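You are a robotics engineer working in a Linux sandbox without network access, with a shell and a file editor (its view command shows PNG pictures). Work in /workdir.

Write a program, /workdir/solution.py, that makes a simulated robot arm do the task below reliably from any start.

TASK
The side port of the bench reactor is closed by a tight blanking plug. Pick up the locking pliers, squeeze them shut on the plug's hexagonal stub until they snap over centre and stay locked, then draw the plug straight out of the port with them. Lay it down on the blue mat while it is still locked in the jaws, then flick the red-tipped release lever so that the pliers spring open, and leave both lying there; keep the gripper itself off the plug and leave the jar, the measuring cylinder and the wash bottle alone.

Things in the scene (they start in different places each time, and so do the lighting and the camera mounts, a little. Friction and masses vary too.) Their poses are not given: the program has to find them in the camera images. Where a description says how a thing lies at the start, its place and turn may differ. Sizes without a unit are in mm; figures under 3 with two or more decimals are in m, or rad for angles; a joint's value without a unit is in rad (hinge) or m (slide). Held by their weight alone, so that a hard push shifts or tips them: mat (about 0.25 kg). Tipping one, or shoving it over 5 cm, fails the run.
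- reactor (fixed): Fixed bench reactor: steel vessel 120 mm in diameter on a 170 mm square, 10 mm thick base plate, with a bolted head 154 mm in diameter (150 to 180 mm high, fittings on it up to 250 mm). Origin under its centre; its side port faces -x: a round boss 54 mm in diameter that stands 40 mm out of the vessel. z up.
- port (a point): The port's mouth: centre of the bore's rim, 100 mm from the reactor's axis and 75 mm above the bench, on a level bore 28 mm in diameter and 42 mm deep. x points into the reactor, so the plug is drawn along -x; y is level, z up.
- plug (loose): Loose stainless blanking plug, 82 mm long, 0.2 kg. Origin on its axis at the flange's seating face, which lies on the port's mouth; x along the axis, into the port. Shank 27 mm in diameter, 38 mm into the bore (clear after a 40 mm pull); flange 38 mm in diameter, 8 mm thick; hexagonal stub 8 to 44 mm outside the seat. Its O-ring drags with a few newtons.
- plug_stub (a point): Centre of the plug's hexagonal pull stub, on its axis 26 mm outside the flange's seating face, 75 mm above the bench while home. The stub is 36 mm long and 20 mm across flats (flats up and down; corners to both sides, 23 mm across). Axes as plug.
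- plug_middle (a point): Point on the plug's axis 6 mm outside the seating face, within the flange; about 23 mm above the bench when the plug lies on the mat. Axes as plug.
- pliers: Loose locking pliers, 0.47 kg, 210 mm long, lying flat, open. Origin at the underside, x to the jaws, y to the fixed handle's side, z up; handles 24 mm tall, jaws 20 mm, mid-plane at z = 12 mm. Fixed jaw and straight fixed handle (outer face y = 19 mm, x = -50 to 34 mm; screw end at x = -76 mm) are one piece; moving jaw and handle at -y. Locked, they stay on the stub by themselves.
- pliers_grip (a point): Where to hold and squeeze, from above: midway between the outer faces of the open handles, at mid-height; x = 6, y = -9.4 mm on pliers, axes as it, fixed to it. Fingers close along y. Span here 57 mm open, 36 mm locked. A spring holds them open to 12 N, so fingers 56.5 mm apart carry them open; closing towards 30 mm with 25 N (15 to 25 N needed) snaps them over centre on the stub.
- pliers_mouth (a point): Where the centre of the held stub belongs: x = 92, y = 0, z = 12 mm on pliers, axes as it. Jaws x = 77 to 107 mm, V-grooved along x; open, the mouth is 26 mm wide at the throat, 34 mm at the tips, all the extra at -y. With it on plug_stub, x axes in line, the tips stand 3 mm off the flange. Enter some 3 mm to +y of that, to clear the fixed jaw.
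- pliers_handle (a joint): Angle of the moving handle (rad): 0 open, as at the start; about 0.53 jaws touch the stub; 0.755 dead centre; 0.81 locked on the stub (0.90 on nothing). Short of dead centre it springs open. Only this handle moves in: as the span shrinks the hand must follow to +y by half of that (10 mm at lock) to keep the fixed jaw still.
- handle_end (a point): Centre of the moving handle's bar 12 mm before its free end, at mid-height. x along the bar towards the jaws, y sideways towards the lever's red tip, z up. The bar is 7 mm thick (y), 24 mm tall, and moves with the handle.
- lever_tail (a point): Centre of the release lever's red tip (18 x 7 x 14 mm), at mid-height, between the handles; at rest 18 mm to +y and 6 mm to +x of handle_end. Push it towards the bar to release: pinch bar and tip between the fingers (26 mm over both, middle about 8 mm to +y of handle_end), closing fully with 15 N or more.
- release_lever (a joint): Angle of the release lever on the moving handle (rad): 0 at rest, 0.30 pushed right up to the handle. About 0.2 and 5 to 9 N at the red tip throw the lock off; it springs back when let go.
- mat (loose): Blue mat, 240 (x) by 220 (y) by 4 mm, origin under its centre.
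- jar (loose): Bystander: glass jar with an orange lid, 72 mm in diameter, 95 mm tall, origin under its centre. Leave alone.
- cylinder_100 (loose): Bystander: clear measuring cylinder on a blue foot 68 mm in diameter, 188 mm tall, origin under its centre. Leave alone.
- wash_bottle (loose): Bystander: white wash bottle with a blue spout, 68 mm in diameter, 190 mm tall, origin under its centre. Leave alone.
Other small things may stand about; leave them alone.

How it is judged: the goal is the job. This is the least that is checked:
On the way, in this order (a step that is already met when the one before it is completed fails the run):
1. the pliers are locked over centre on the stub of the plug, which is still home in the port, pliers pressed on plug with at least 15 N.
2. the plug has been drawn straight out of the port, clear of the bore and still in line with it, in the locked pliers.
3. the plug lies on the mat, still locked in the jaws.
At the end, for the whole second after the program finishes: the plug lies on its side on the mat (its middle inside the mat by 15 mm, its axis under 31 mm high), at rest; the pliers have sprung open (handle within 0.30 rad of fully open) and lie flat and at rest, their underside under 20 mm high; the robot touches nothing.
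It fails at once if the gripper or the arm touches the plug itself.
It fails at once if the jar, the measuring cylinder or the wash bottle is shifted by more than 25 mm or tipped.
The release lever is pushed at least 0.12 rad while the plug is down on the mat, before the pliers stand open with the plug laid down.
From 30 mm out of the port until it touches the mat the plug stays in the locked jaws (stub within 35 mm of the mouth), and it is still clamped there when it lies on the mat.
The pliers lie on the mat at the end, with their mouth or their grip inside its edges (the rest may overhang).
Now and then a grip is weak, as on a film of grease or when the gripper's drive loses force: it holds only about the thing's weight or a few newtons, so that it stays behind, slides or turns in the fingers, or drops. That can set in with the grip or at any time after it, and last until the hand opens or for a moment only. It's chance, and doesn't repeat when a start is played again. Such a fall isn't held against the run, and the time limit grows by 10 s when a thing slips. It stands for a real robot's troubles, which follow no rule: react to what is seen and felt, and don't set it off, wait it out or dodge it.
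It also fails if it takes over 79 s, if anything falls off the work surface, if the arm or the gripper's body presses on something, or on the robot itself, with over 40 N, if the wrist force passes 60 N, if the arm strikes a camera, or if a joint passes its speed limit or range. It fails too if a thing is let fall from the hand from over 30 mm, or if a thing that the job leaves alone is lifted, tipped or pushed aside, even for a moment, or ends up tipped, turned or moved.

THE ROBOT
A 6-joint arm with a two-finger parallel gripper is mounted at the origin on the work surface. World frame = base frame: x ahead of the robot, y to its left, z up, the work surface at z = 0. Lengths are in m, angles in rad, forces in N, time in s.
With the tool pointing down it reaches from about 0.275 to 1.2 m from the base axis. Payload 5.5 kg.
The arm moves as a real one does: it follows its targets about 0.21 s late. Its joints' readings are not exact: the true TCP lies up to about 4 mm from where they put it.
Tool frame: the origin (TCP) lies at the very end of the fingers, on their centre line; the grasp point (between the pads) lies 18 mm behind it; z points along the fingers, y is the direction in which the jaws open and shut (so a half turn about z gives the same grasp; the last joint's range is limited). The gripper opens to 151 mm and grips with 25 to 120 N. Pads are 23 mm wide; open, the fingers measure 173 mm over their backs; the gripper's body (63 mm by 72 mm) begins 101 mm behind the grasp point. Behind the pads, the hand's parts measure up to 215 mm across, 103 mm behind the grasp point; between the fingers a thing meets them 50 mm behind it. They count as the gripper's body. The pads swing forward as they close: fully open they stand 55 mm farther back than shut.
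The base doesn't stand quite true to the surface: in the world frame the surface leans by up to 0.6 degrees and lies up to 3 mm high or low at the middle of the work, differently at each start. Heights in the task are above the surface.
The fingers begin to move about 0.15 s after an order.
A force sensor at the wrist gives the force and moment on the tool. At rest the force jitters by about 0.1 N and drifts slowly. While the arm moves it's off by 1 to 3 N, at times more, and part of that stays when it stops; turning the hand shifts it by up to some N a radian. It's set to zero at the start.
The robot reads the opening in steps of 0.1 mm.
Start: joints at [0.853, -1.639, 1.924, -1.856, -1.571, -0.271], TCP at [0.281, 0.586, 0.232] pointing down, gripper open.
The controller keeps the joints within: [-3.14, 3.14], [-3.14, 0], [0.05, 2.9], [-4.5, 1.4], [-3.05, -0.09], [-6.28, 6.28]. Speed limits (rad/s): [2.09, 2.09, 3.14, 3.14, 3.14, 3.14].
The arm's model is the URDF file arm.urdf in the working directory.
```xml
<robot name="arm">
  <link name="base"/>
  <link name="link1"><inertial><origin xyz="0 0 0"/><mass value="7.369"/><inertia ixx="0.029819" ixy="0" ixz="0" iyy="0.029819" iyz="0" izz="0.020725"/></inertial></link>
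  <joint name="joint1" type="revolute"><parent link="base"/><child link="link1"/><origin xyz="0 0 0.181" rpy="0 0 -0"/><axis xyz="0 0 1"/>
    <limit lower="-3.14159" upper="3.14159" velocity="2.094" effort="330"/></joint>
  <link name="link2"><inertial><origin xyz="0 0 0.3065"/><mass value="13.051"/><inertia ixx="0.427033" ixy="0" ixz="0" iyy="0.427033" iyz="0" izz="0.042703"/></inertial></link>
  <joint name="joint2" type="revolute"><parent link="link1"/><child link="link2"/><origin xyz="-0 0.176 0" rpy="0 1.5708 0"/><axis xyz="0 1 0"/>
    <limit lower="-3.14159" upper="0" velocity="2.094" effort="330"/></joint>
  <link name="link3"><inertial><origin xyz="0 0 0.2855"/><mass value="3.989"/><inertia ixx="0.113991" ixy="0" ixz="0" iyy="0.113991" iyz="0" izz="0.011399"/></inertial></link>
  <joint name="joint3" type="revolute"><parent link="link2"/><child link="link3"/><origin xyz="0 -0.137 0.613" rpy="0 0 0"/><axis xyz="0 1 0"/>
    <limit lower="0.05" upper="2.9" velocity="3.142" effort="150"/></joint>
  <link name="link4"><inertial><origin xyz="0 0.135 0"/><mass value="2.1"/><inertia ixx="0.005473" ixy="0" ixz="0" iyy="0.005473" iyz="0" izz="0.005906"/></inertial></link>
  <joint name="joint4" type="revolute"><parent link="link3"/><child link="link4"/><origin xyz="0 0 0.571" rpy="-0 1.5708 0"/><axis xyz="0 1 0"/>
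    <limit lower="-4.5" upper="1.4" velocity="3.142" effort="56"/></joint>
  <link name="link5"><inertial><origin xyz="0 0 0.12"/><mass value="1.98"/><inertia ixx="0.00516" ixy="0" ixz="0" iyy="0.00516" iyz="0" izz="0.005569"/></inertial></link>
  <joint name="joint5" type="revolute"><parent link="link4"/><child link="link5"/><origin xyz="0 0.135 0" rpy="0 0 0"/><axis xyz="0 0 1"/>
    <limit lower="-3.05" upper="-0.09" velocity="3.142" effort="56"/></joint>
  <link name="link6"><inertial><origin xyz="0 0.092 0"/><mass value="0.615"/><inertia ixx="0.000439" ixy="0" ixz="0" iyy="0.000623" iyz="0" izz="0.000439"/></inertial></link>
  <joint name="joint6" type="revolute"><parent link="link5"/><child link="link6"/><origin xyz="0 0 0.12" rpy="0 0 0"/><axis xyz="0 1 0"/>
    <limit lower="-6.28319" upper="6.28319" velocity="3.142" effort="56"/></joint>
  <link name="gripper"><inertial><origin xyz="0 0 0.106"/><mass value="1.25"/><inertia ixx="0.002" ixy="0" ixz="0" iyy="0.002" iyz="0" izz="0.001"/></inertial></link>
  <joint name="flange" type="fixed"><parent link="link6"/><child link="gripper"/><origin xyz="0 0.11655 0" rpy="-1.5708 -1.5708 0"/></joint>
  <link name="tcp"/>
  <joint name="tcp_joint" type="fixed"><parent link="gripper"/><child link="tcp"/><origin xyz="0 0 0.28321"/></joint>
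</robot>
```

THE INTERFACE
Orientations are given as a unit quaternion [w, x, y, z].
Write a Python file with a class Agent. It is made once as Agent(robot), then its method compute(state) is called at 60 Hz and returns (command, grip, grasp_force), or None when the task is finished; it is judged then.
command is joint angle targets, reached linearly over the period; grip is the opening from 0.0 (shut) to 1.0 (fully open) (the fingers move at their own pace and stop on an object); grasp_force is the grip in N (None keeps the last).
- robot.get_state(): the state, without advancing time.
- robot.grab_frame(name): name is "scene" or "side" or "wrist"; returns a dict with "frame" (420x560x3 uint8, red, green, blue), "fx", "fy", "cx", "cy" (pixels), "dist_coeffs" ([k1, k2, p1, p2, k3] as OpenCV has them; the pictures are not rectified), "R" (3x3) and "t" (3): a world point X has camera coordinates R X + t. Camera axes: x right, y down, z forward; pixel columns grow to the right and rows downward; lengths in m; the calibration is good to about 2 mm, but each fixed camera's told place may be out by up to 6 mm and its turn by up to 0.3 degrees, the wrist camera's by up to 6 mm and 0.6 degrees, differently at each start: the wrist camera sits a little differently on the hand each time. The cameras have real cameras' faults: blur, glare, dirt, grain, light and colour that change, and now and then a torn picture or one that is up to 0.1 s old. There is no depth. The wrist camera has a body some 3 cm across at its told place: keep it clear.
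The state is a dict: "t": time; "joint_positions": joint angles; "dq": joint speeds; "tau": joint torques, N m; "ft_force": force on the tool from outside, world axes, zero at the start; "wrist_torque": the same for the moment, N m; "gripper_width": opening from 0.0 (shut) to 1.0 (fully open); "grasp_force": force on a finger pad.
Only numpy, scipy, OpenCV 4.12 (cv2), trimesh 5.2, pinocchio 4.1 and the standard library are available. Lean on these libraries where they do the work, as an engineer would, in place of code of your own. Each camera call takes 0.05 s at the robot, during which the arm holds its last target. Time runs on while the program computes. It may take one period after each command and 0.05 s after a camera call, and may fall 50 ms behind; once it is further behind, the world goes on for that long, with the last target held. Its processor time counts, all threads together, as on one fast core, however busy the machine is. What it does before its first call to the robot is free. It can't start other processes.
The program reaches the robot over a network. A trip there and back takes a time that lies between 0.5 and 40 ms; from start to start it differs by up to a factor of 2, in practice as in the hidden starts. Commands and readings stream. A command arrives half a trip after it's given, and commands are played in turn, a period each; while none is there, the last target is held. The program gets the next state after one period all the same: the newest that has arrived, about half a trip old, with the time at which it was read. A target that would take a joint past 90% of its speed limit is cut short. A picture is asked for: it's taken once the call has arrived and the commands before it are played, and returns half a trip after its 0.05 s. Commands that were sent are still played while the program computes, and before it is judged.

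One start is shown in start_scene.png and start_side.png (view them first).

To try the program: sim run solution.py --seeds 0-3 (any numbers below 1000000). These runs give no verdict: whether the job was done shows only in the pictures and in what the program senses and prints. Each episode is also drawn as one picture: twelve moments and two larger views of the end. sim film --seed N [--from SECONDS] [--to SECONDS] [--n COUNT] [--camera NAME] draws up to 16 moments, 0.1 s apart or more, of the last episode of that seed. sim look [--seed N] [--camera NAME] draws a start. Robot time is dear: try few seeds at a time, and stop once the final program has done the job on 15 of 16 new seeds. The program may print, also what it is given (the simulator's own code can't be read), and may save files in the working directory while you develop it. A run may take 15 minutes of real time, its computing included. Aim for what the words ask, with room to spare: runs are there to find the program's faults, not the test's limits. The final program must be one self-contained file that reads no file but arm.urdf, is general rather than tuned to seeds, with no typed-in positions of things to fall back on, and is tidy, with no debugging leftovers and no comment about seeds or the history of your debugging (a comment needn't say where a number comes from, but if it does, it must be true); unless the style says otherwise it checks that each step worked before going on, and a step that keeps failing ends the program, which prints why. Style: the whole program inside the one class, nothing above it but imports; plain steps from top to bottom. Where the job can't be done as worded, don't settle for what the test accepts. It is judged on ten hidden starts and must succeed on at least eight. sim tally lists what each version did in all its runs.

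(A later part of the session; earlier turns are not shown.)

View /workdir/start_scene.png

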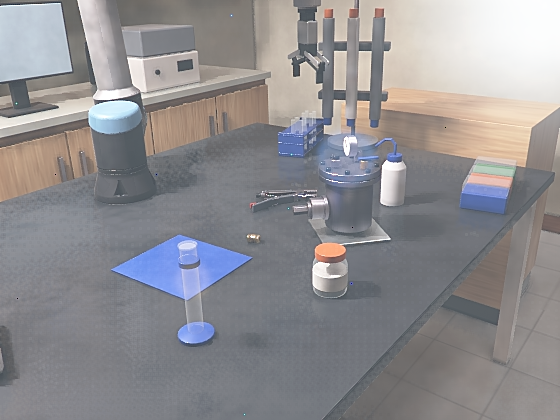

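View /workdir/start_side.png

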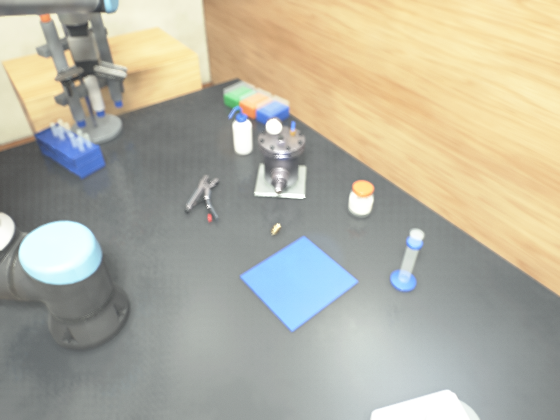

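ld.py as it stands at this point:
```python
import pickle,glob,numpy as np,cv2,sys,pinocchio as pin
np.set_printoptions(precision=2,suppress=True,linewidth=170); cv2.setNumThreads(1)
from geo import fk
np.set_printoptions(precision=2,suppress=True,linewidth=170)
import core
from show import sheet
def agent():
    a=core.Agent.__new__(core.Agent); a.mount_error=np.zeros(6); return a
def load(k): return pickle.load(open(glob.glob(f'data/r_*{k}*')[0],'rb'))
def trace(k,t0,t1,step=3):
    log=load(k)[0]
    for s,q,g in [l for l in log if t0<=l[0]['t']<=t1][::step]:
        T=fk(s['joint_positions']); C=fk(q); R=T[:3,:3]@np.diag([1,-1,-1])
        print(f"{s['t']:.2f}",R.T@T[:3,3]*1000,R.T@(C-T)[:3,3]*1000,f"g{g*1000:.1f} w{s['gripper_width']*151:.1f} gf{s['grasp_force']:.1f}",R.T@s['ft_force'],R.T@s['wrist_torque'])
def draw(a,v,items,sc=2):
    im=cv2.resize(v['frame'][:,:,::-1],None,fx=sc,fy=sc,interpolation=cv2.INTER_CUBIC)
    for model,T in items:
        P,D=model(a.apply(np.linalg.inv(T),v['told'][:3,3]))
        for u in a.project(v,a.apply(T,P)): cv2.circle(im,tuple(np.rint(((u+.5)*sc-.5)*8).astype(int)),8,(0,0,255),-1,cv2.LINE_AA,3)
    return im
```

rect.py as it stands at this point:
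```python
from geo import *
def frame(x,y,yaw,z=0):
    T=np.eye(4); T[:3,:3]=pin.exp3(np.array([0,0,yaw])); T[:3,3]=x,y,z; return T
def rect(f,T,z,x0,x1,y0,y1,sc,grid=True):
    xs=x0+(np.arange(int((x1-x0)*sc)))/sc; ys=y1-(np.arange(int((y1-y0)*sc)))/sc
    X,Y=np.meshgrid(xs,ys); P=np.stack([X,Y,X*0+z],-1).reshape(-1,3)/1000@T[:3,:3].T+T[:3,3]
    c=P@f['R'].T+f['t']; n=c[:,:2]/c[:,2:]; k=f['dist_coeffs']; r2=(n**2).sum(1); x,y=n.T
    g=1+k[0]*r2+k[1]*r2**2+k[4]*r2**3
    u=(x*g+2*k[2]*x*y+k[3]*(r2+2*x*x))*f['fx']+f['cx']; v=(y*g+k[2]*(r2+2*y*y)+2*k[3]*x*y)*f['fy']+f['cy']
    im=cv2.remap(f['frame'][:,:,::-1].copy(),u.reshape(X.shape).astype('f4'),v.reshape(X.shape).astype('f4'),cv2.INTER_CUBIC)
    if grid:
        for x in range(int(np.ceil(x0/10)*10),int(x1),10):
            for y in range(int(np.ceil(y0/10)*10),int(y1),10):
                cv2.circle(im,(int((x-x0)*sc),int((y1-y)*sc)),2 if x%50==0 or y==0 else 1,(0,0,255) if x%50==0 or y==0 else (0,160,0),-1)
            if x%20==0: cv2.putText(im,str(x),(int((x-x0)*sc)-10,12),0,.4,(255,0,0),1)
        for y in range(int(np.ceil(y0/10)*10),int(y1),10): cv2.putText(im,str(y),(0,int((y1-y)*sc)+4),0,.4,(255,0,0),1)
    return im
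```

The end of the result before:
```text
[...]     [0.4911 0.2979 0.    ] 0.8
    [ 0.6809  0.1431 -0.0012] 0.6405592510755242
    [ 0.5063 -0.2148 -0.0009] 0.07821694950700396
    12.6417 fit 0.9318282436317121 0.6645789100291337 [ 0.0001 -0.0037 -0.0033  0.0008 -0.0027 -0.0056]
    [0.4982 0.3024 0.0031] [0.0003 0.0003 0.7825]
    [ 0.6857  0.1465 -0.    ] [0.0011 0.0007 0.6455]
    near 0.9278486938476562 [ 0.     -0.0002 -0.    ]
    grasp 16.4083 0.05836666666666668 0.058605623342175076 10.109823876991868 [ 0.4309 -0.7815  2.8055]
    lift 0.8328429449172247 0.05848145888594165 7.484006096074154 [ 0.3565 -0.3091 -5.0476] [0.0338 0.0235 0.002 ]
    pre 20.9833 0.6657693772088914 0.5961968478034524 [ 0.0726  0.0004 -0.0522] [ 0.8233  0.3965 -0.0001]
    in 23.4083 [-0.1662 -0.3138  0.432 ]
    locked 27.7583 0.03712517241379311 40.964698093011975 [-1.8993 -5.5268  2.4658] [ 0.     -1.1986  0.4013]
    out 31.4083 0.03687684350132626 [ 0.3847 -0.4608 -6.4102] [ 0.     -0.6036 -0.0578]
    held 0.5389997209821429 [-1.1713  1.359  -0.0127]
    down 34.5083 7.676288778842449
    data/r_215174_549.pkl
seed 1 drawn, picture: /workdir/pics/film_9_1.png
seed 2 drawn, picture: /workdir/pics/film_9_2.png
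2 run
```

```bash
cd /workdir; python3 -c "
from ld import *
trace('935',23.1,34.9,6)
ims=[]
for k in ('935','549'):
    log,pics,notes=load(k)
    for i in range(-6,0): ims.append(pics[i][2]['frame'][:,:,::-1])
sheet(ims,3,'m.png')
"
```

View /workdir/m.png

View /workdir/pics/film_9_1.png

```text
23.11 [ 336.17 -506.83   60.89] [ 0.25 -0.44  0.41] g58.4 w58.5 gf7.3 [ 0.43  0.33 -4.52] [ 0.02 -0.02  0.01]
23.30 [ 336.27 -506.83   60.89] [ 0.58 -0.39  0.45] g58.3 w58.5 gf7.3 [ 0.45  0.21 -4.39] [ 0.03 -0.01  0.  ]
23.40 [ 336.3  -506.82   60.89] [ 0.53 -0.17  0.69] g57.1 w58.5 gf7.3 [ 0.19  0.12 -4.41] [ 0.02  0.01 -0.  ]
23.50 [ 336.49 -506.76   60.95] [0.37 0.02 0.88] g55.9 w58.5 gf7.5 [ 0.28  0.18 -4.57] [ 0.02 -0.    0.01]
23.60 [ 336.6  -506.64   61.08] [0.23 0.13 0.93] g54.7 w57.5 gf12.2 [ 0.25  0.12 -4.47] [0.02 0.03 0.02]
23.70 [ 336.67 -506.42   61.26] [0.16 0.15 0.97] g53.5 w56.4 gf12.2 [ 0.42  0.11 -4.82] [0.02 0.04 0.01]
23.80 [ 336.7  -506.33   61.44] [0.17 0.37 0.89] g52.3 w55.1 gf10.3 [-0.57 -1.39 -4.24] [-0.46  0.28 -0.08]
23.90 [ 336.73 -506.27   61.6 ] [0.17 0.9  0.78] g51.1 w53.9 gf8.7 [-1.03 -2.11 -3.92] [-0.77  0.43 -0.15]
24.00 [ 336.74 -506.06   61.78] [0.19 1.29 0.71] g49.9 w52.6 gf7.3 [-0.7  -2.82 -3.99] [-1.11  0.54 -0.21]
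24.10 [ 336.74 -505.7    61.98] [0.22 1.52 0.63] g48.7 w51.4 gf6.9 [-1.31 -2.75 -4.11] [-1.1   0.48 -0.24]
24.20 [ 336.72 -505.13   62.2 ] [0.22 1.53 0.65] g47.5 w50.2 gf5.9 [-1.85 -2.24 -3.5 ] [-0.89  0.69 -0.21]
24.30 [ 336.63 -504.59   62.44] [0.35 1.6  0.64] g46.3 w49.0 gf8.0 [-3.27 -3.58 -3.52] [-1.28  1.29 -0.32]
24.40 [ 336.58 -504.14   62.63] [0.43 1.73 0.55] g45.1 w47.9 gf10.6 [-4.4  -4.34 -3.7 ] [-1.73  1.69 -0.45]
24.50 [ 336.64 -503.85   62.7 ] [0.44 1.99 0.39] g43.9 w46.8 gf15.3 [-4.51 -6.84 -4.29] [-2.56  1.9  -0.67]
24.60 [ 336.63 -503.41   62.87] [0.53 2.12 0.29] g42.7 w45.7 gf16.2 [-5.78 -7.45 -4.21] [-2.96  2.32 -0.85]
24.70 [ 336.47 -502.87   63.16] [0.7  2.13 0.29] g41.5 w44.5 gf14.0 [-7.78 -6.53 -3.38] [-2.64  3.35 -0.8 ]
24.80 [ 336.22 -502.06   63.55] [0.89 1.88 0.44] g40.3 w43.1 gf7.1 [-8.68 -3.16 -2.94] [-1.22  3.5  -0.4 ]
24.90 [ 336.76 -501.13   63.57] [0.16 1.42 0.56] g39.1 w41.6 gf0.6 [-0.07  1.6  -1.84] [0.6  0.21 0.01]
25.00 [ 336.81 -500.7    63.69] [0.06 1.54 0.49] g37.9 w40.5 gf3.6 [-0.27 -0.97 -0.38] [-0.21  0.21 -0.06]
25.10 [ 336.87 -500.28   63.79] [0.04 1.71 0.43] g36.7 w39.6 gf13.4 [-0.2  -2.88 -0.81] [-0.93  0.25 -0.23]
25.20 [ 336.92 -499.92   63.88] [0.05 1.67 0.22] g35.5 w38.7 gf24.0 [-0.27 -4.51 -1.37] [-1.66  0.28 -0.42]
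25.30 [ 336.98 -499.55   63.95] [ 0.06  1.27 -0.04] g34.3 w37.7 gf34.8 [-0.28 -6.04 -1.85] [-2.35  0.37 -0.61]
25.40 [ 337.02 -499.31   64.03] [ 0.08  1.   -0.23] g33.1 w37.2 gf41.2 [-0.42 -6.89 -2.28] [-2.71  0.36 -0.72]
25.50 [ 337.03 -499.22   64.09] [ 0.07  0.83 -0.3 ] g31.9 w37.2 gf41.3 [-0.46 -7.23 -2.84] [-2.83  0.36 -0.76]
25.60 [ 337.03 -499.18   64.14] [ 0.09  0.73 -0.32] g30.7 w37.2 gf41.3 [-0.26 -7.23 -2.82] [-2.84  0.34 -0.77]
25.70 [ 337.03 -499.21   64.16] [ 0.1   0.69 -0.33] g30.0 w37.2 gf41.3 [-0.28 -7.21 -2.95] [-2.79  0.34 -0.75]
25.80 [ 337.03 -499.23   64.19] [ 0.1   0.65 -0.33] g30.0 w37.2 gf41.3 [-0.36 -6.91 -2.89] [-2.71  0.38 -0.73]
25.90 [ 337.   -499.27   64.23] [ 0.13  0.63 -0.31] g30.0 w37.2 gf41.3 [-0.42 -6.73 -2.83] [-2.65  0.43 -0.71]
26.00 [ 336.98 -499.32   64.25] [ 0.13  0.6  -0.29] g30.0 w37.2 gf41.2 [-0.6  -6.6  -2.79] [-2.58  0.48 -0.72]
26.10 [ 336.95 -499.36   64.28] [ 0.15  0.58 -0.27] g30.0 w37.2 gf41.2 [-0.8  -6.54 -2.89] [-2.52  0.54 -0.69]
26.20 [ 336.95 -499.39   64.31] [ 0.15  0.55 -0.25] g30.0 w37.2 gf41.2 [-0.8  -6.24 -2.86] [-2.46  0.56 -0.68]
26.30 [ 336.92 -499.43   64.34] [ 0.16  0.52 -0.23] g30.0 w37.2 gf41.1 [-0.92 -6.17 -2.87] [-2.38  0.58 -0.66]
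26.40 [ 336.93 -499.47   64.37] [ 0.16  0.5  -0.23] g30.0 w37.2 gf41.1 [-0.86 -5.99 -2.94] [-2.31  0.58 -0.64]
26.50 [ 336.92 -499.48   64.4 ] [ 0.17  0.51 -0.21] g30.0 w37.2 gf41.0 [-0.9  -5.75 -2.98] [-2.24  0.57 -0.63]
26.60 [ 336.92 -499.54   64.41] [ 0.16  0.55 -0.22] g30.0 w37.2 gf41.0 [-0.9  -5.62 -2.92] [-2.18  0.58 -0.61]
26.70 [ 336.92 -499.55   64.42] [ 0.16  0.57 -0.21] g30.0 w37.2 gf41.0 [-0.96 -5.58 -2.91] [-2.16  0.57 -0.61]
26.80 [ 336.91 -499.56   64.42] [ 0.17  0.58 -0.2 ] g30.0 w37.2 gf41.0 [-1.07 -5.52 -2.76] [-2.14  0.58 -0.6 ]
26.90 [ 336.9  -499.56   64.43] [ 0.17  0.57 -0.2 ] g30.0 w37.2 gf41.0 [-0.89 -5.55 -2.74] [-2.13  0.58 -0.6 ]
27.00 [ 336.9  -499.57   64.42] [ 0.17  0.59 -0.2 ] g30.0 w37.2 gf41.0 [-0.98 -5.7  -2.78] [-2.13  0.58 -0.6 ]
27.10 [ 336.91 -499.56   64.43] [ 0.15  0.57 -0.19] g30.0 w37.2 gf41.0 [-1.02 -5.57 -2.92] [-2.12  0.58 -0.6 ]
27.20 [ 336.9  -499.57   64.43] [ 0.18  0.59 -0.21] g30.0 w37.2 gf41.0 [-0.98 -5.58 -2.81] [-2.13  0.57 -0.6 ]
27.30 [ 336.9  -499.57   64.43] [ 0.16  0.58 -0.2 ] g30.0 w37.2 gf41.0 [-0.96 -5.55 -2.84] [-2.13  0.58 -0.59]
27.40 [ 336.92 -499.57   64.42] [ 0.15  0.58 -0.21] g30.0 w37.2 gf41.0 [-0.92 -5.61 -2.84] [-2.13  0.58 -0.6 ]
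27.50 [ 336.9  -499.58   64.43] [ 0.16  0.58 -0.22] g30.0 w37.2 gf41.0 [-1.02 -5.45 -2.84] [-2.13  0.57 -0.6 ]
27.70 [ 336.91 -499.58   64.43] [-1.09  0.55 -0.2 ] g30.0 w37.2 gf41.0 [-1.01 -5.59 -2.9 ] [-2.13  0.58 -0.6 ]
27.80 [ 336.87 -499.57   64.41] [-3.55  0.48 -0.18] g30.0 w37.2 gf40.9 [ 0.34 -5.53 -3.08] [-2.14  0.03 -0.61]
27.90 [ 336.43 -499.71   64.13] [-5.65  0.48 -0.28] g30.0 w37.2 gf40.5 [ 8.38 -5.37 -3.37] [-2.   -3.   -0.61]
28.00 [ 334.87 -499.76   64.07] [-6.62  0.44 -0.31] g30.0 w37.2 gf40.5 [ 7.78 -5.18 -3.62] [-1.9  -2.87 -0.59]
28.10 [ 332.58 -499.72   64.15] [-6.85  0.34 -0.25] g30.0 w37.2 gf40.6 [ 7.62 -5.11 -4.03] [-1.82 -2.5  -0.59]
28.20 [ 330.11 -499.63   64.24] [-6.87  0.24 -0.14] g30.0 w37.2 gf40.7 [ 6.65 -4.33 -4.98] [-1.74 -2.19 -0.56]
28.30 [ 327.58 -499.62   64.31] [-6.85  0.18 -0.1 ] g30.0 w37.1 gf40.7 [ 5.5  -4.76 -5.39] [-1.67 -1.98 -0.55]
28.40 [ 325.05 -499.59   64.36] [-6.83  0.11 -0.03] g30.0 w37.1 gf40.7 [ 5.02 -4.61 -5.37] [-1.61 -1.88 -0.53]
28.50 [ 322.54 -499.62   64.37] [-6.82  0.09 -0.01] g30.0 w37.1 gf40.7 [ 5.79 -4.83 -4.81] [-1.55 -1.84 -0.53]
28.60 [ 320.02 -499.63   64.42] [-6.8   0.05  0.01] g30.0 w37.1 gf40.7 [ 4.83 -4.24 -5.47] [-1.5  -1.81 -0.52]
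28.70 [ 317.51 -499.65   64.43] [-6.81  0.02  0.03] g30.0 w37.1 gf40.7 [ 4.87 -3.64 -6.08] [-1.45 -1.78 -0.51]
28.80 [ 314.97 -499.66   64.47] [-6.76  0.01  0.06] g30.0 w37.1 gf40.7 [ 5.43 -3.64 -5.53] [-1.4  -1.61 -0.51]
28.90 [ 312.43 -499.65   64.51] [-6.73 -0.04  0.1 ] g30.0 w37.1 gf40.7 [ 4.68 -3.59 -5.84] [-1.35 -1.52 -0.49]
29.00 [ 309.62 -499.5    64.72] [-6.43 -0.18  0.24] g30.0 w37.1 gf41.0 [ 1.6  -3.31 -5.64] [-1.17 -0.1  -0.44]
29.10 [ 307.09 -499.5    64.74] [-6.38 -0.2   0.28] g30.0 w37.1 gf41.0 [ 1.26 -2.99 -6.7 ] [-1.1  -0.08 -0.42]
29.20 [ 304.6  -499.52   64.76] [-6.4  -0.21  0.27] g30.0 w37.1 gf40.9 [ 0.88 -2.42 -6.43] [-1.06 -0.07 -0.41]
29.30 [ 302.08 -499.5    64.78] [-6.38 -0.25  0.31] g30.0 w37.1 gf40.8 [ 0.45 -1.98 -6.42] [-0.93 -0.04 -0.35]
29.40 [ 299.42 -499.2    64.96] [-6.32 -0.56  0.5 ] g30.0 w37.1 gf40.0 [ 0.67  0.82 -6.89] [0.05 0.25 0.01]
29.50 [ 296.9  -499.14   64.96] [-6.32 -0.64  0.57] g30.0 w37.1 gf40.0 [ 0.54  0.33 -6.83] [-0.    0.22 -0.01]
29.60 [ 294.4  -499.16   64.96] [-6.31 -0.63  0.58] g30.0 w37.1 gf40.0 [ 0.76 -0.71 -6.57] [-0.    0.21 -0.01]
29.70 [ 291.9  -499.18   64.98] [-6.33 -0.62  0.56] g30.0 w37.1 gf40.0 [ 0.64 -0.37 -6.79] [-0.01  0.2   0.  ]
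29.80 [ 289.39 -499.2    64.97] [-6.33 -0.61  0.55] g30.0 w37.1 gf40.0 [-0.13  0.29 -6.89] [ 0.    0.2  -0.01]
29.90 [ 286.92 -499.21   64.97] [-6.33 -0.6   0.54] g30.0 w37.1 gf40.0 [ 0.16 -0.22 -6.72] [ 0.   0.2 -0. ]
30.00 [ 284.4  -499.2    64.99] [-6.33 -0.63  0.55] g30.0 w37.1 gf40.0 [ 0.71 -0.34 -6.64] [-0.01  0.19  0.  ]
30.10 [ 281.92 -499.2    64.97] [-6.34 -0.63  0.57] g30.0 w37.1 gf40.0 [ 0.35  0.49 -6.44] [-0.01  0.2  -0.  ]
30.20 [ 279.41 -499.23   64.98] [-6.35 -0.63  0.56] g30.0 w37.1 gf40.0 [ 0.36  0.37 -6.8 ] [-0.01  0.19 -0.  ]
30.30 [ 276.93 -499.24   64.99] [-6.34 -0.61  0.55] g30.0 w37.1 gf40.0 [ 0.8   0.04 -6.21] [-0.    0.19  0.01]
30.40 [ 274.43 -499.22   65.  ] [-6.35 -0.64  0.56] g30.0 w37.1 gf40.0 [ 1.03  0.02 -6.66] [-0.    0.18 -0.  ]
30.50 [ 271.94 -499.23   65.  ] [-5.52 -0.64  0.56] g30.0 w37.1 gf40.0 [ 0.65 -0.48 -6.55] [-0.    0.19  0.  ]
30.60 [ 269.45 -499.25   65.  ] [-3.04 -0.62  0.56] g30.0 w37.1 gf40.0 [ 0.33 -0.4  -6.27] [ 0.    0.24 -0.01]
30.70 [ 267.7  -499.26   65.  ] [-1.27 -0.6   0.55] g30.0 w37.1 gf40.0 [-0.02  0.3  -6.51] [0.01 0.24 0.  ]
30.80 [ 266.85 -499.25   65.  ] [-0.43 -0.61  0.55] g30.0 w37.1 gf40.0 [ 0.07 -0.01 -6.04] [-0.    0.22 -0.01]
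30.90 [ 266.51 -499.26   65.  ] [-0.08 -0.6   0.55] g30.0 w37.1 gf40.0 [ 0.23 -0.05 -6.23] [ 0.    0.21 -0.  ]
31.10 [ 266.31 -499.25   65.01] [ 0.11 -0.61  0.55] g30.0 w37.1 gf40.0 [ 0.39 -0.22 -6.42] [-0.    0.2  -0.01]
31.20 [ 266.28 -499.27   65.  ] [ 0.12 -0.61  0.54] g30.0 w37.1 gf40.0 [ 0.47 -0.07 -6.32] [ 0.   0.2 -0. ]
31.30 [ 266.26 -499.26   65.02] [-0.35 -0.56  0.54] g30.0 w37.1 gf40.0 [ 0.27 -0.14 -6.36] [-0.    0.19 -0.01]
31.40 [ 266.25 -499.25   65.  ] [-4.54 -0.14  0.45] g30.0 w37.1 gf40.0 [ 0.39 -0.02 -6.34] [-0.    0.16 -0.  ]
31.50 [ 266.03 -498.98   64.92] [-14.54   0.87   0.21] g30.0 w37.1 gf40.0 [ 0.85  0.18 -5.95] [-0.01  0.04 -0.01]
31.60 [ 264.75 -497.63   64.66] [-29.29   2.26  -0.12] g30.0 w37.1 gf40.0 [ 1.61  0.09 -7.07] [-0.02 -0.1   0.  ]
31.70 [ 261.56 -494.39   64.07] [-46.13   3.48  -0.45] g30.0 w37.1 gf40.0 [ 0.4   0.61 -6.18] [-0.02 -0.18  0.  ]
31.80 [ 255.79 -488.9    63.1 ] [-62.01   3.87  -0.63] g30.0 w37.1 gf40.0 [ 1.38 -0.11 -5.6 ] [-0.02 -0.18  0.01]
31.90 [ 247.21 -481.69   61.84] [-74.36   3.12  -0.68] g30.0 w37.1 gf40.0 [ 1.13 -0.61 -6.61] [ 0.01 -0.1   0.01]
32.00 [ 236.09 -473.66   60.28] [-81.34   1.2   -0.55] g30.0 w37.1 gf40.0 [-0.32  0.7  -6.88] [ 0.01  0.02 -0.  ]
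32.10 [ 223.09 -465.79   58.68] [-81.85  -1.49  -0.21] g30.0 w37.1 gf40.0 [ 1.18  0.92 -7.37] [ 0.   0.2 -0. ]
32.20 [ 209.29 -459.09   57.16] [-75.82  -4.1    0.21] g30.0 w37.1 gf40.0 [-1.32 -0.08 -6.46] [-0.01  0.39 -0.  ]
32.30 [ 195.86 -454.1    55.85] [-64.08  -5.76   0.57] g30.0 w37.1 gf40.0 [-0.2  -0.28 -6.17] [-0.03  0.54 -0.01]
32.40 [ 183.93 -450.95   54.82] [-48.42  -5.89   0.69] g30.0 w37.1 gf40.0 [-1.03 -0.28 -8.77] [-0.07  0.69 -0.01]
32.50 [ 174.37 -449.04   54.06] [-31.47  -4.83   0.77] g30.0 w37.1 gf40.0 [-2.07  0.03 -6.44] [-0.06  0.77 -0.  ]
32.60 [ 167.58 -448.16   53.59] [-16.69  -3.07   0.68] g30.0 w37.1 gf40.0 [-1.93 -1.03 -7.17] [-0.07  0.79 -0.01]
32.70 [ 163.56 -447.76   53.31] [-7.53 -1.73 -1.51] g30.0 w37.1 gf40.0 [-1.82  0.   -6.22] [-0.06  0.7  -0.01]
32.80 [ 161.63 -447.6    53.03] [ -3.49  -1.05 -11.15] g30.0 w37.1 gf40.0 [-0.46  0.66 -5.79] [-0.01  0.57  0.  ]
32.90 [ 160.71 -447.76   50.78] [ -2.13  -0.57 -23.8 ] g30.0 w37.1 gf40.1 [ 0.19  0.28 -4.47] [-0.02  0.46 -0.01]
33.00 [ 160.08 -447.97   43.87] [ -1.61  -0.24 -29.12] g30.0 w37.1 gf40.1 [-0.83  1.79 -3.85] [-0.02  0.44 -0.  ]
33.10 [ 159.52 -447.83   33.01] [ -1.06  -0.31 -22.47] g30.0 w37.1 gf40.0 [-1.36  0.14 -6.45] [-0.01  0.44  0.  ]
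33.20 [ 159.05 -447.68   22.4 ] [ -0.5   -0.43 -11.76] g30.0 w37.1 gf40.0 [-0.27 -0.37 -7.33] [-0.03  0.46 -0.01]
33.30 [ 158.81 -447.43   15.61] [-0.25 -0.67 -4.83] g30.0 w37.1 gf39.9 [ 0.54 -0.06 -4.66] [ 0.16  0.3  -0.02]
33.40 [ 158.69 -447.45   12.42] [-0.12 -0.65 -1.74] g30.0 w37.1 gf40.2 [ 0.28  1.12 -4.14] [ 0.28  0.24 -0.05]
33.50 [ 158.55 -448.08   11.18] [-0.03 -0.05 -0.95] g30.0 w37.1 gf39.8 [ 0.41  7.36 15.42] [2.64 0.1  0.12]
33.60 [ 158.48 -448.56   10.66] [-0.02  0.39 -0.82] g30.0 w37.1 gf40.0 [ 0.49  8.5  19.33] [3.08 0.02 0.18]
33.70 [ 158.46 -448.75   10.46] [-0.    0.59 -0.79] g30.0 w37.1 gf40.1 [ 0.79  8.94 21.18] [ 3.28 -0.01  0.19]
33.80 [ 158.45 -448.82   10.38] [-0.01  0.65 -0.77] g30.0 w37.1 gf40.2 [ 0.75  8.85 21.73] [ 3.35 -0.02  0.19]
33.90 [ 158.45 -448.85   10.35] [-0.01  0.67 -0.76] g30.0 w37.1 gf40.2 [ 0.7   9.05 22.05] [ 3.39 -0.02  0.19]
34.00 [ 158.46 -448.86   10.34] [-0.01  0.69 -0.77] g30.0 w37.1 gf40.2 [ 0.68  8.96 22.12] [ 3.39 -0.02  0.19]
34.10 [ 158.44 -448.86   10.33] [-0.01  0.69 -0.76] g30.0 w37.1 gf40.2 [ 0.67  9.14 22.04] [ 3.41 -0.01  0.2 ]
34.20 [ 158.44 -448.88   10.33] [-0.    0.71 -0.77] g30.0 w37.1 gf40.2 [ 0.6   9.08 22.07] [ 3.41 -0.02  0.19]
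34.30 [ 158.45 -448.86   10.33] [-0.02  0.69 -0.86] g30.0 w37.1 gf40.2 [ 0.6   9.1  22.19] [ 3.42 -0.03  0.2 ]
34.40 [ 158.45 -448.87   10.33] [-0.05  0.69 -1.46] g30.0 w37.1 gf40.2 [ 0.65  9.03 22.01] [ 3.42 -0.02  0.21]
34.50 [ 158.43 -448.9    10.22] [-0.01  0.    0.02] g30.0 w37.1 gf40.8 [ 0.82 10.92 26.91] [ 4.27 -0.04  0.17]
34.60 [ 158.4  -449.12   10.  ] [0.   0.21 0.1 ] g30.0 w37.1 gf41.1 [ 0.89 10.82 28.93] [ 4.26 -0.12  0.2 ]
34.70 [ 158.39 -449.27   10.1 ] [-0.02  0.34 -0.13] g37.9 w37.1 gf39.8 [ 0.67  7.47 17.94] [ 2.8  -0.02  0.19]
34.80 [ 158.39 -449.2    10.25] [-0.02  0.28 -0.23] g42.6 w37.1 gf39.7 [ 0.7   6.13 13.88] [ 2.3  -0.03  0.15]
34.90 [ 158.4  -449.19   10.34] [-0.04  0.26 -0.3 ] g47.4 w37.5 gf34.6 [1.02 5.29 9.85] [ 2.19 -0.08  0.13]
```

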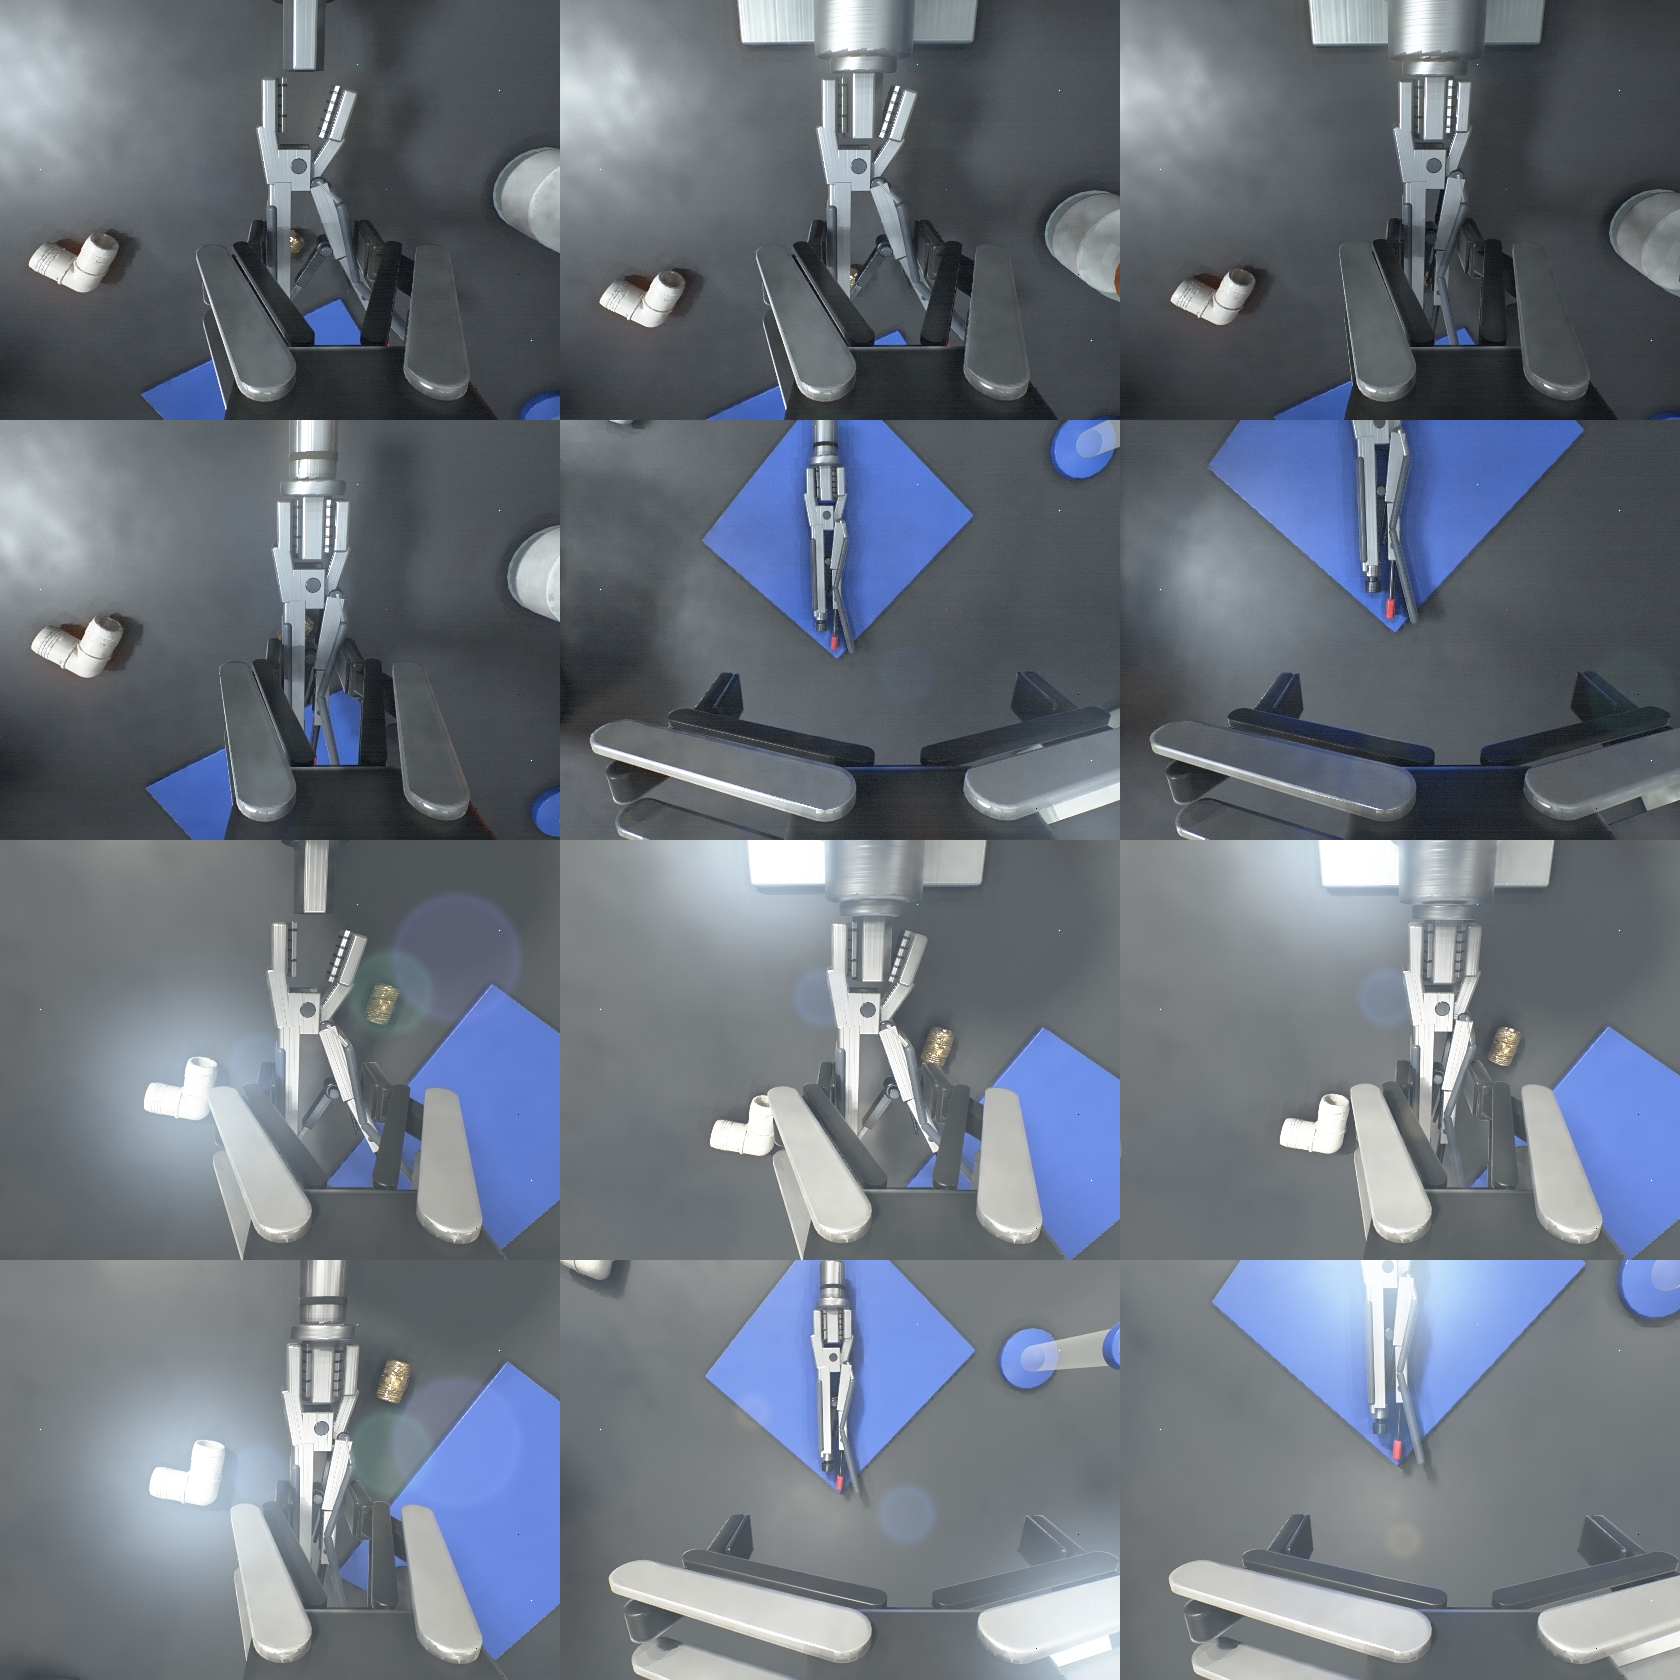

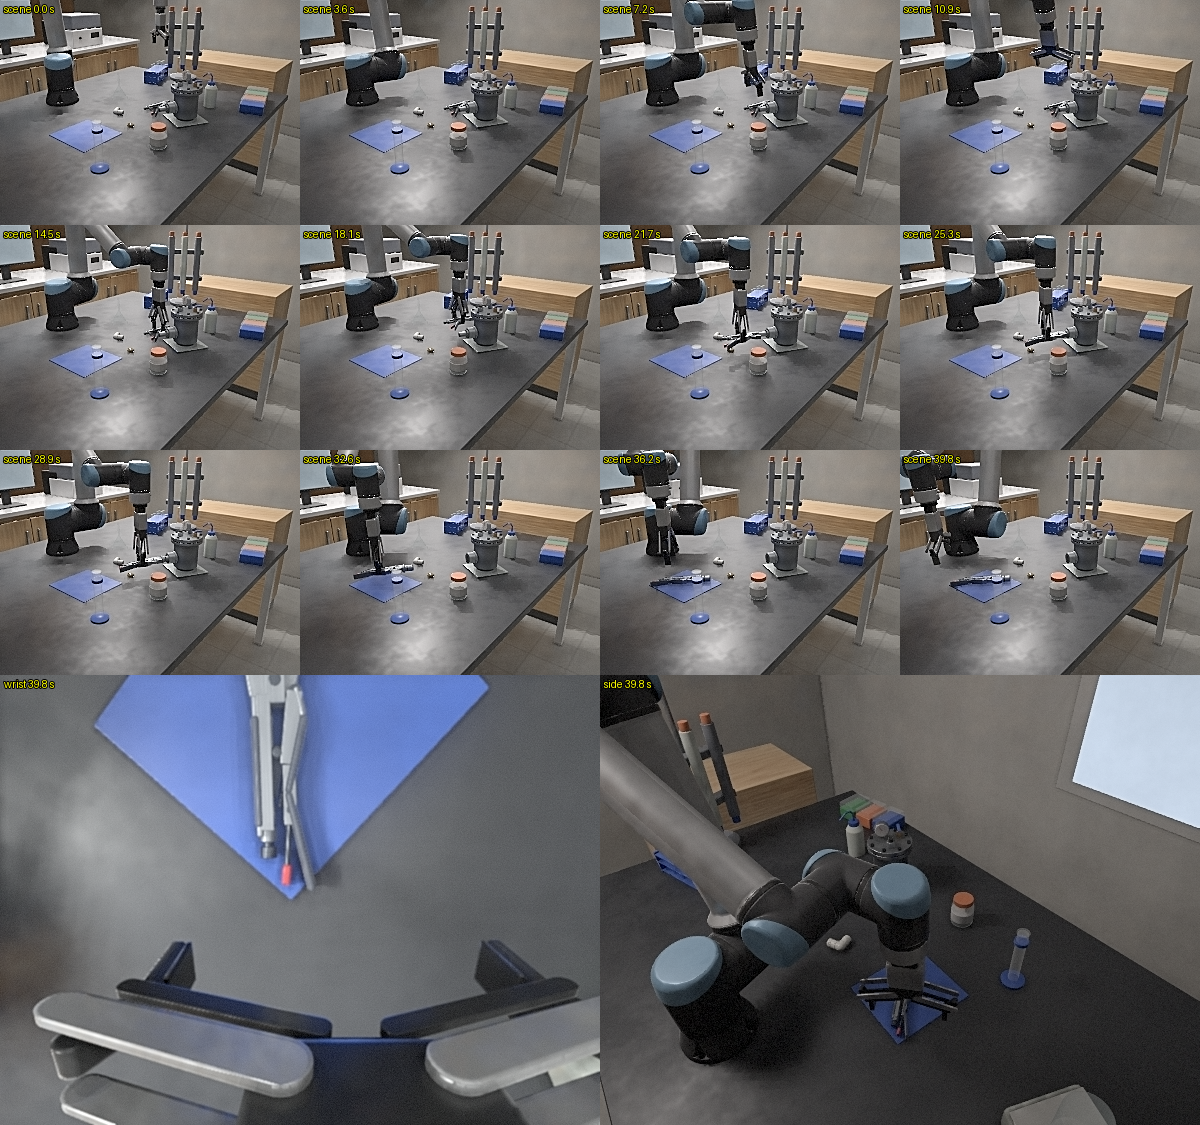

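```bash
cd /workdir; cat > t5.py <<'E'
from ld import *; from rect import rect
acc=[]
for k in ('935','549'):
    log,pics,notes=load(k); a=agent(); N={n[1]:n[2] for n in notes}; P,R,a.mount_error=N['fine']; mat=N['coarse'][2]; L=N['laid']
    V=[a.make_view(p[2],p[1]) for p in pics]
    def fix(f):
        v=a.make_view(f,210); C=v['told']@a.frame(a.mount_error[:3],a.mount_error[3:]); return dict(f,R=C[:3,:3].T,t=-C[:3,:3].T@C[:3,3])
    print('mat',mat[:3,3]*1e3,pin.log3(mat[:3,:3])*1e3)
    for vs in (V[3:5],V[3:10],V[-2:],V[3:10]+V[-2:]):
        (M,q),=a.fit([(a.mat_model,mat,a.LYING*[1,1,3,2,2,1],vs)],reaches=(9,6,4,2,1.5)); print(M[:3,3]*1e3,pin.log3(M[:3,:3])*1e3,q)
    print('laid',L[:3,3]*1e3,pin.log3(L[:3,:3])*1e3)
    (Q,q),=a.fit([(a.pliers_body,L,a.LYING*[1,1,2,4,4,1],V[-2:])]); D=np.linalg.inv(L)@Q; print(Q[:3,3]*1e3,Q[2,:3],D[:3,3]*1e3,pin.log3(D[:3,:3])*1e3,q)
    print('out',N['out'][2,:],  'tcp',fk(pics[-3][3]['joint_positions'])[2])
    acc+= [rect(fix(pics[-2][2]),Q,22,-130,170,-50,30,6)]
    if k=='935': acc+=[rect(fix(pics[-1][2]),Q,20,-130,170,-50,30,6),rect(fix(pics[-3][2]),N['out'],22,-130,170,-50,30,6)]
sheet(acc,1,'m.png')
E
python3 t5.py
```

View /workdir/m.png

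```text
mat [ 443.63 -204.59    0.9 ] [   0.56   -1.62 3121.3 ]
[ 448.53 -211.47    2.37] [  -0.23   -5.5  3118.3 ] 0.9548605557145744
[ 448.53 -211.47    2.37] [  -0.23   -5.5  3118.3 ] 0.9548605572560738
[ 449.51 -212.52    1.75] [   2.35   -0.77 3120.95] 0.9291501859339272
[ 449.26 -212.4     1.55] [  -1.65   -2.69 3120.76] 0.9429338904041232
laid [ 410.09 -236.79   15.28] [ 13.07 -38.06 730.45]
[ 409.01 -235.65   10.06] [ 0.04 -0.    1.  ] [-0.25  1.58 -5.22] [1.27 0.26 3.31] 0.9002834743923611
out [-0.    0.    1.    0.06] tcp [-0.   -0.   -1.    0.06]
mat [ 506.34 -214.82   -0.92] [ 1.37 -0.24 78.22]
[ 512.95 -212.59   -1.73] [ 4.4  -2.35 82.92] 0.9241901266163793
[ 512.85 -213.03   -1.86] [ 7.53 -3.01 82.49] 0.9241452421341743
[ 514.57 -213.7    -1.48] [ 3.6  -0.88 86.5 ] 0.9204472541809082
[ 513.8  -213.68   -2.51] [ 6.27 -2.67 84.3 ] 0.8233669641106118
laid [ 476.7  -250.72   13.48] [ 14.54 -37.68 835.14]
[ 475.01 -249.59    7.08] [ 0.04 -0.    1.  ] [-0.55  2.03 -6.38] [ 0.38 -1.11 -0.57] 0.8564006648651541
out [-0.    0.    1.    0.06] tcp [-0.   -0.   -1.    0.06]
```

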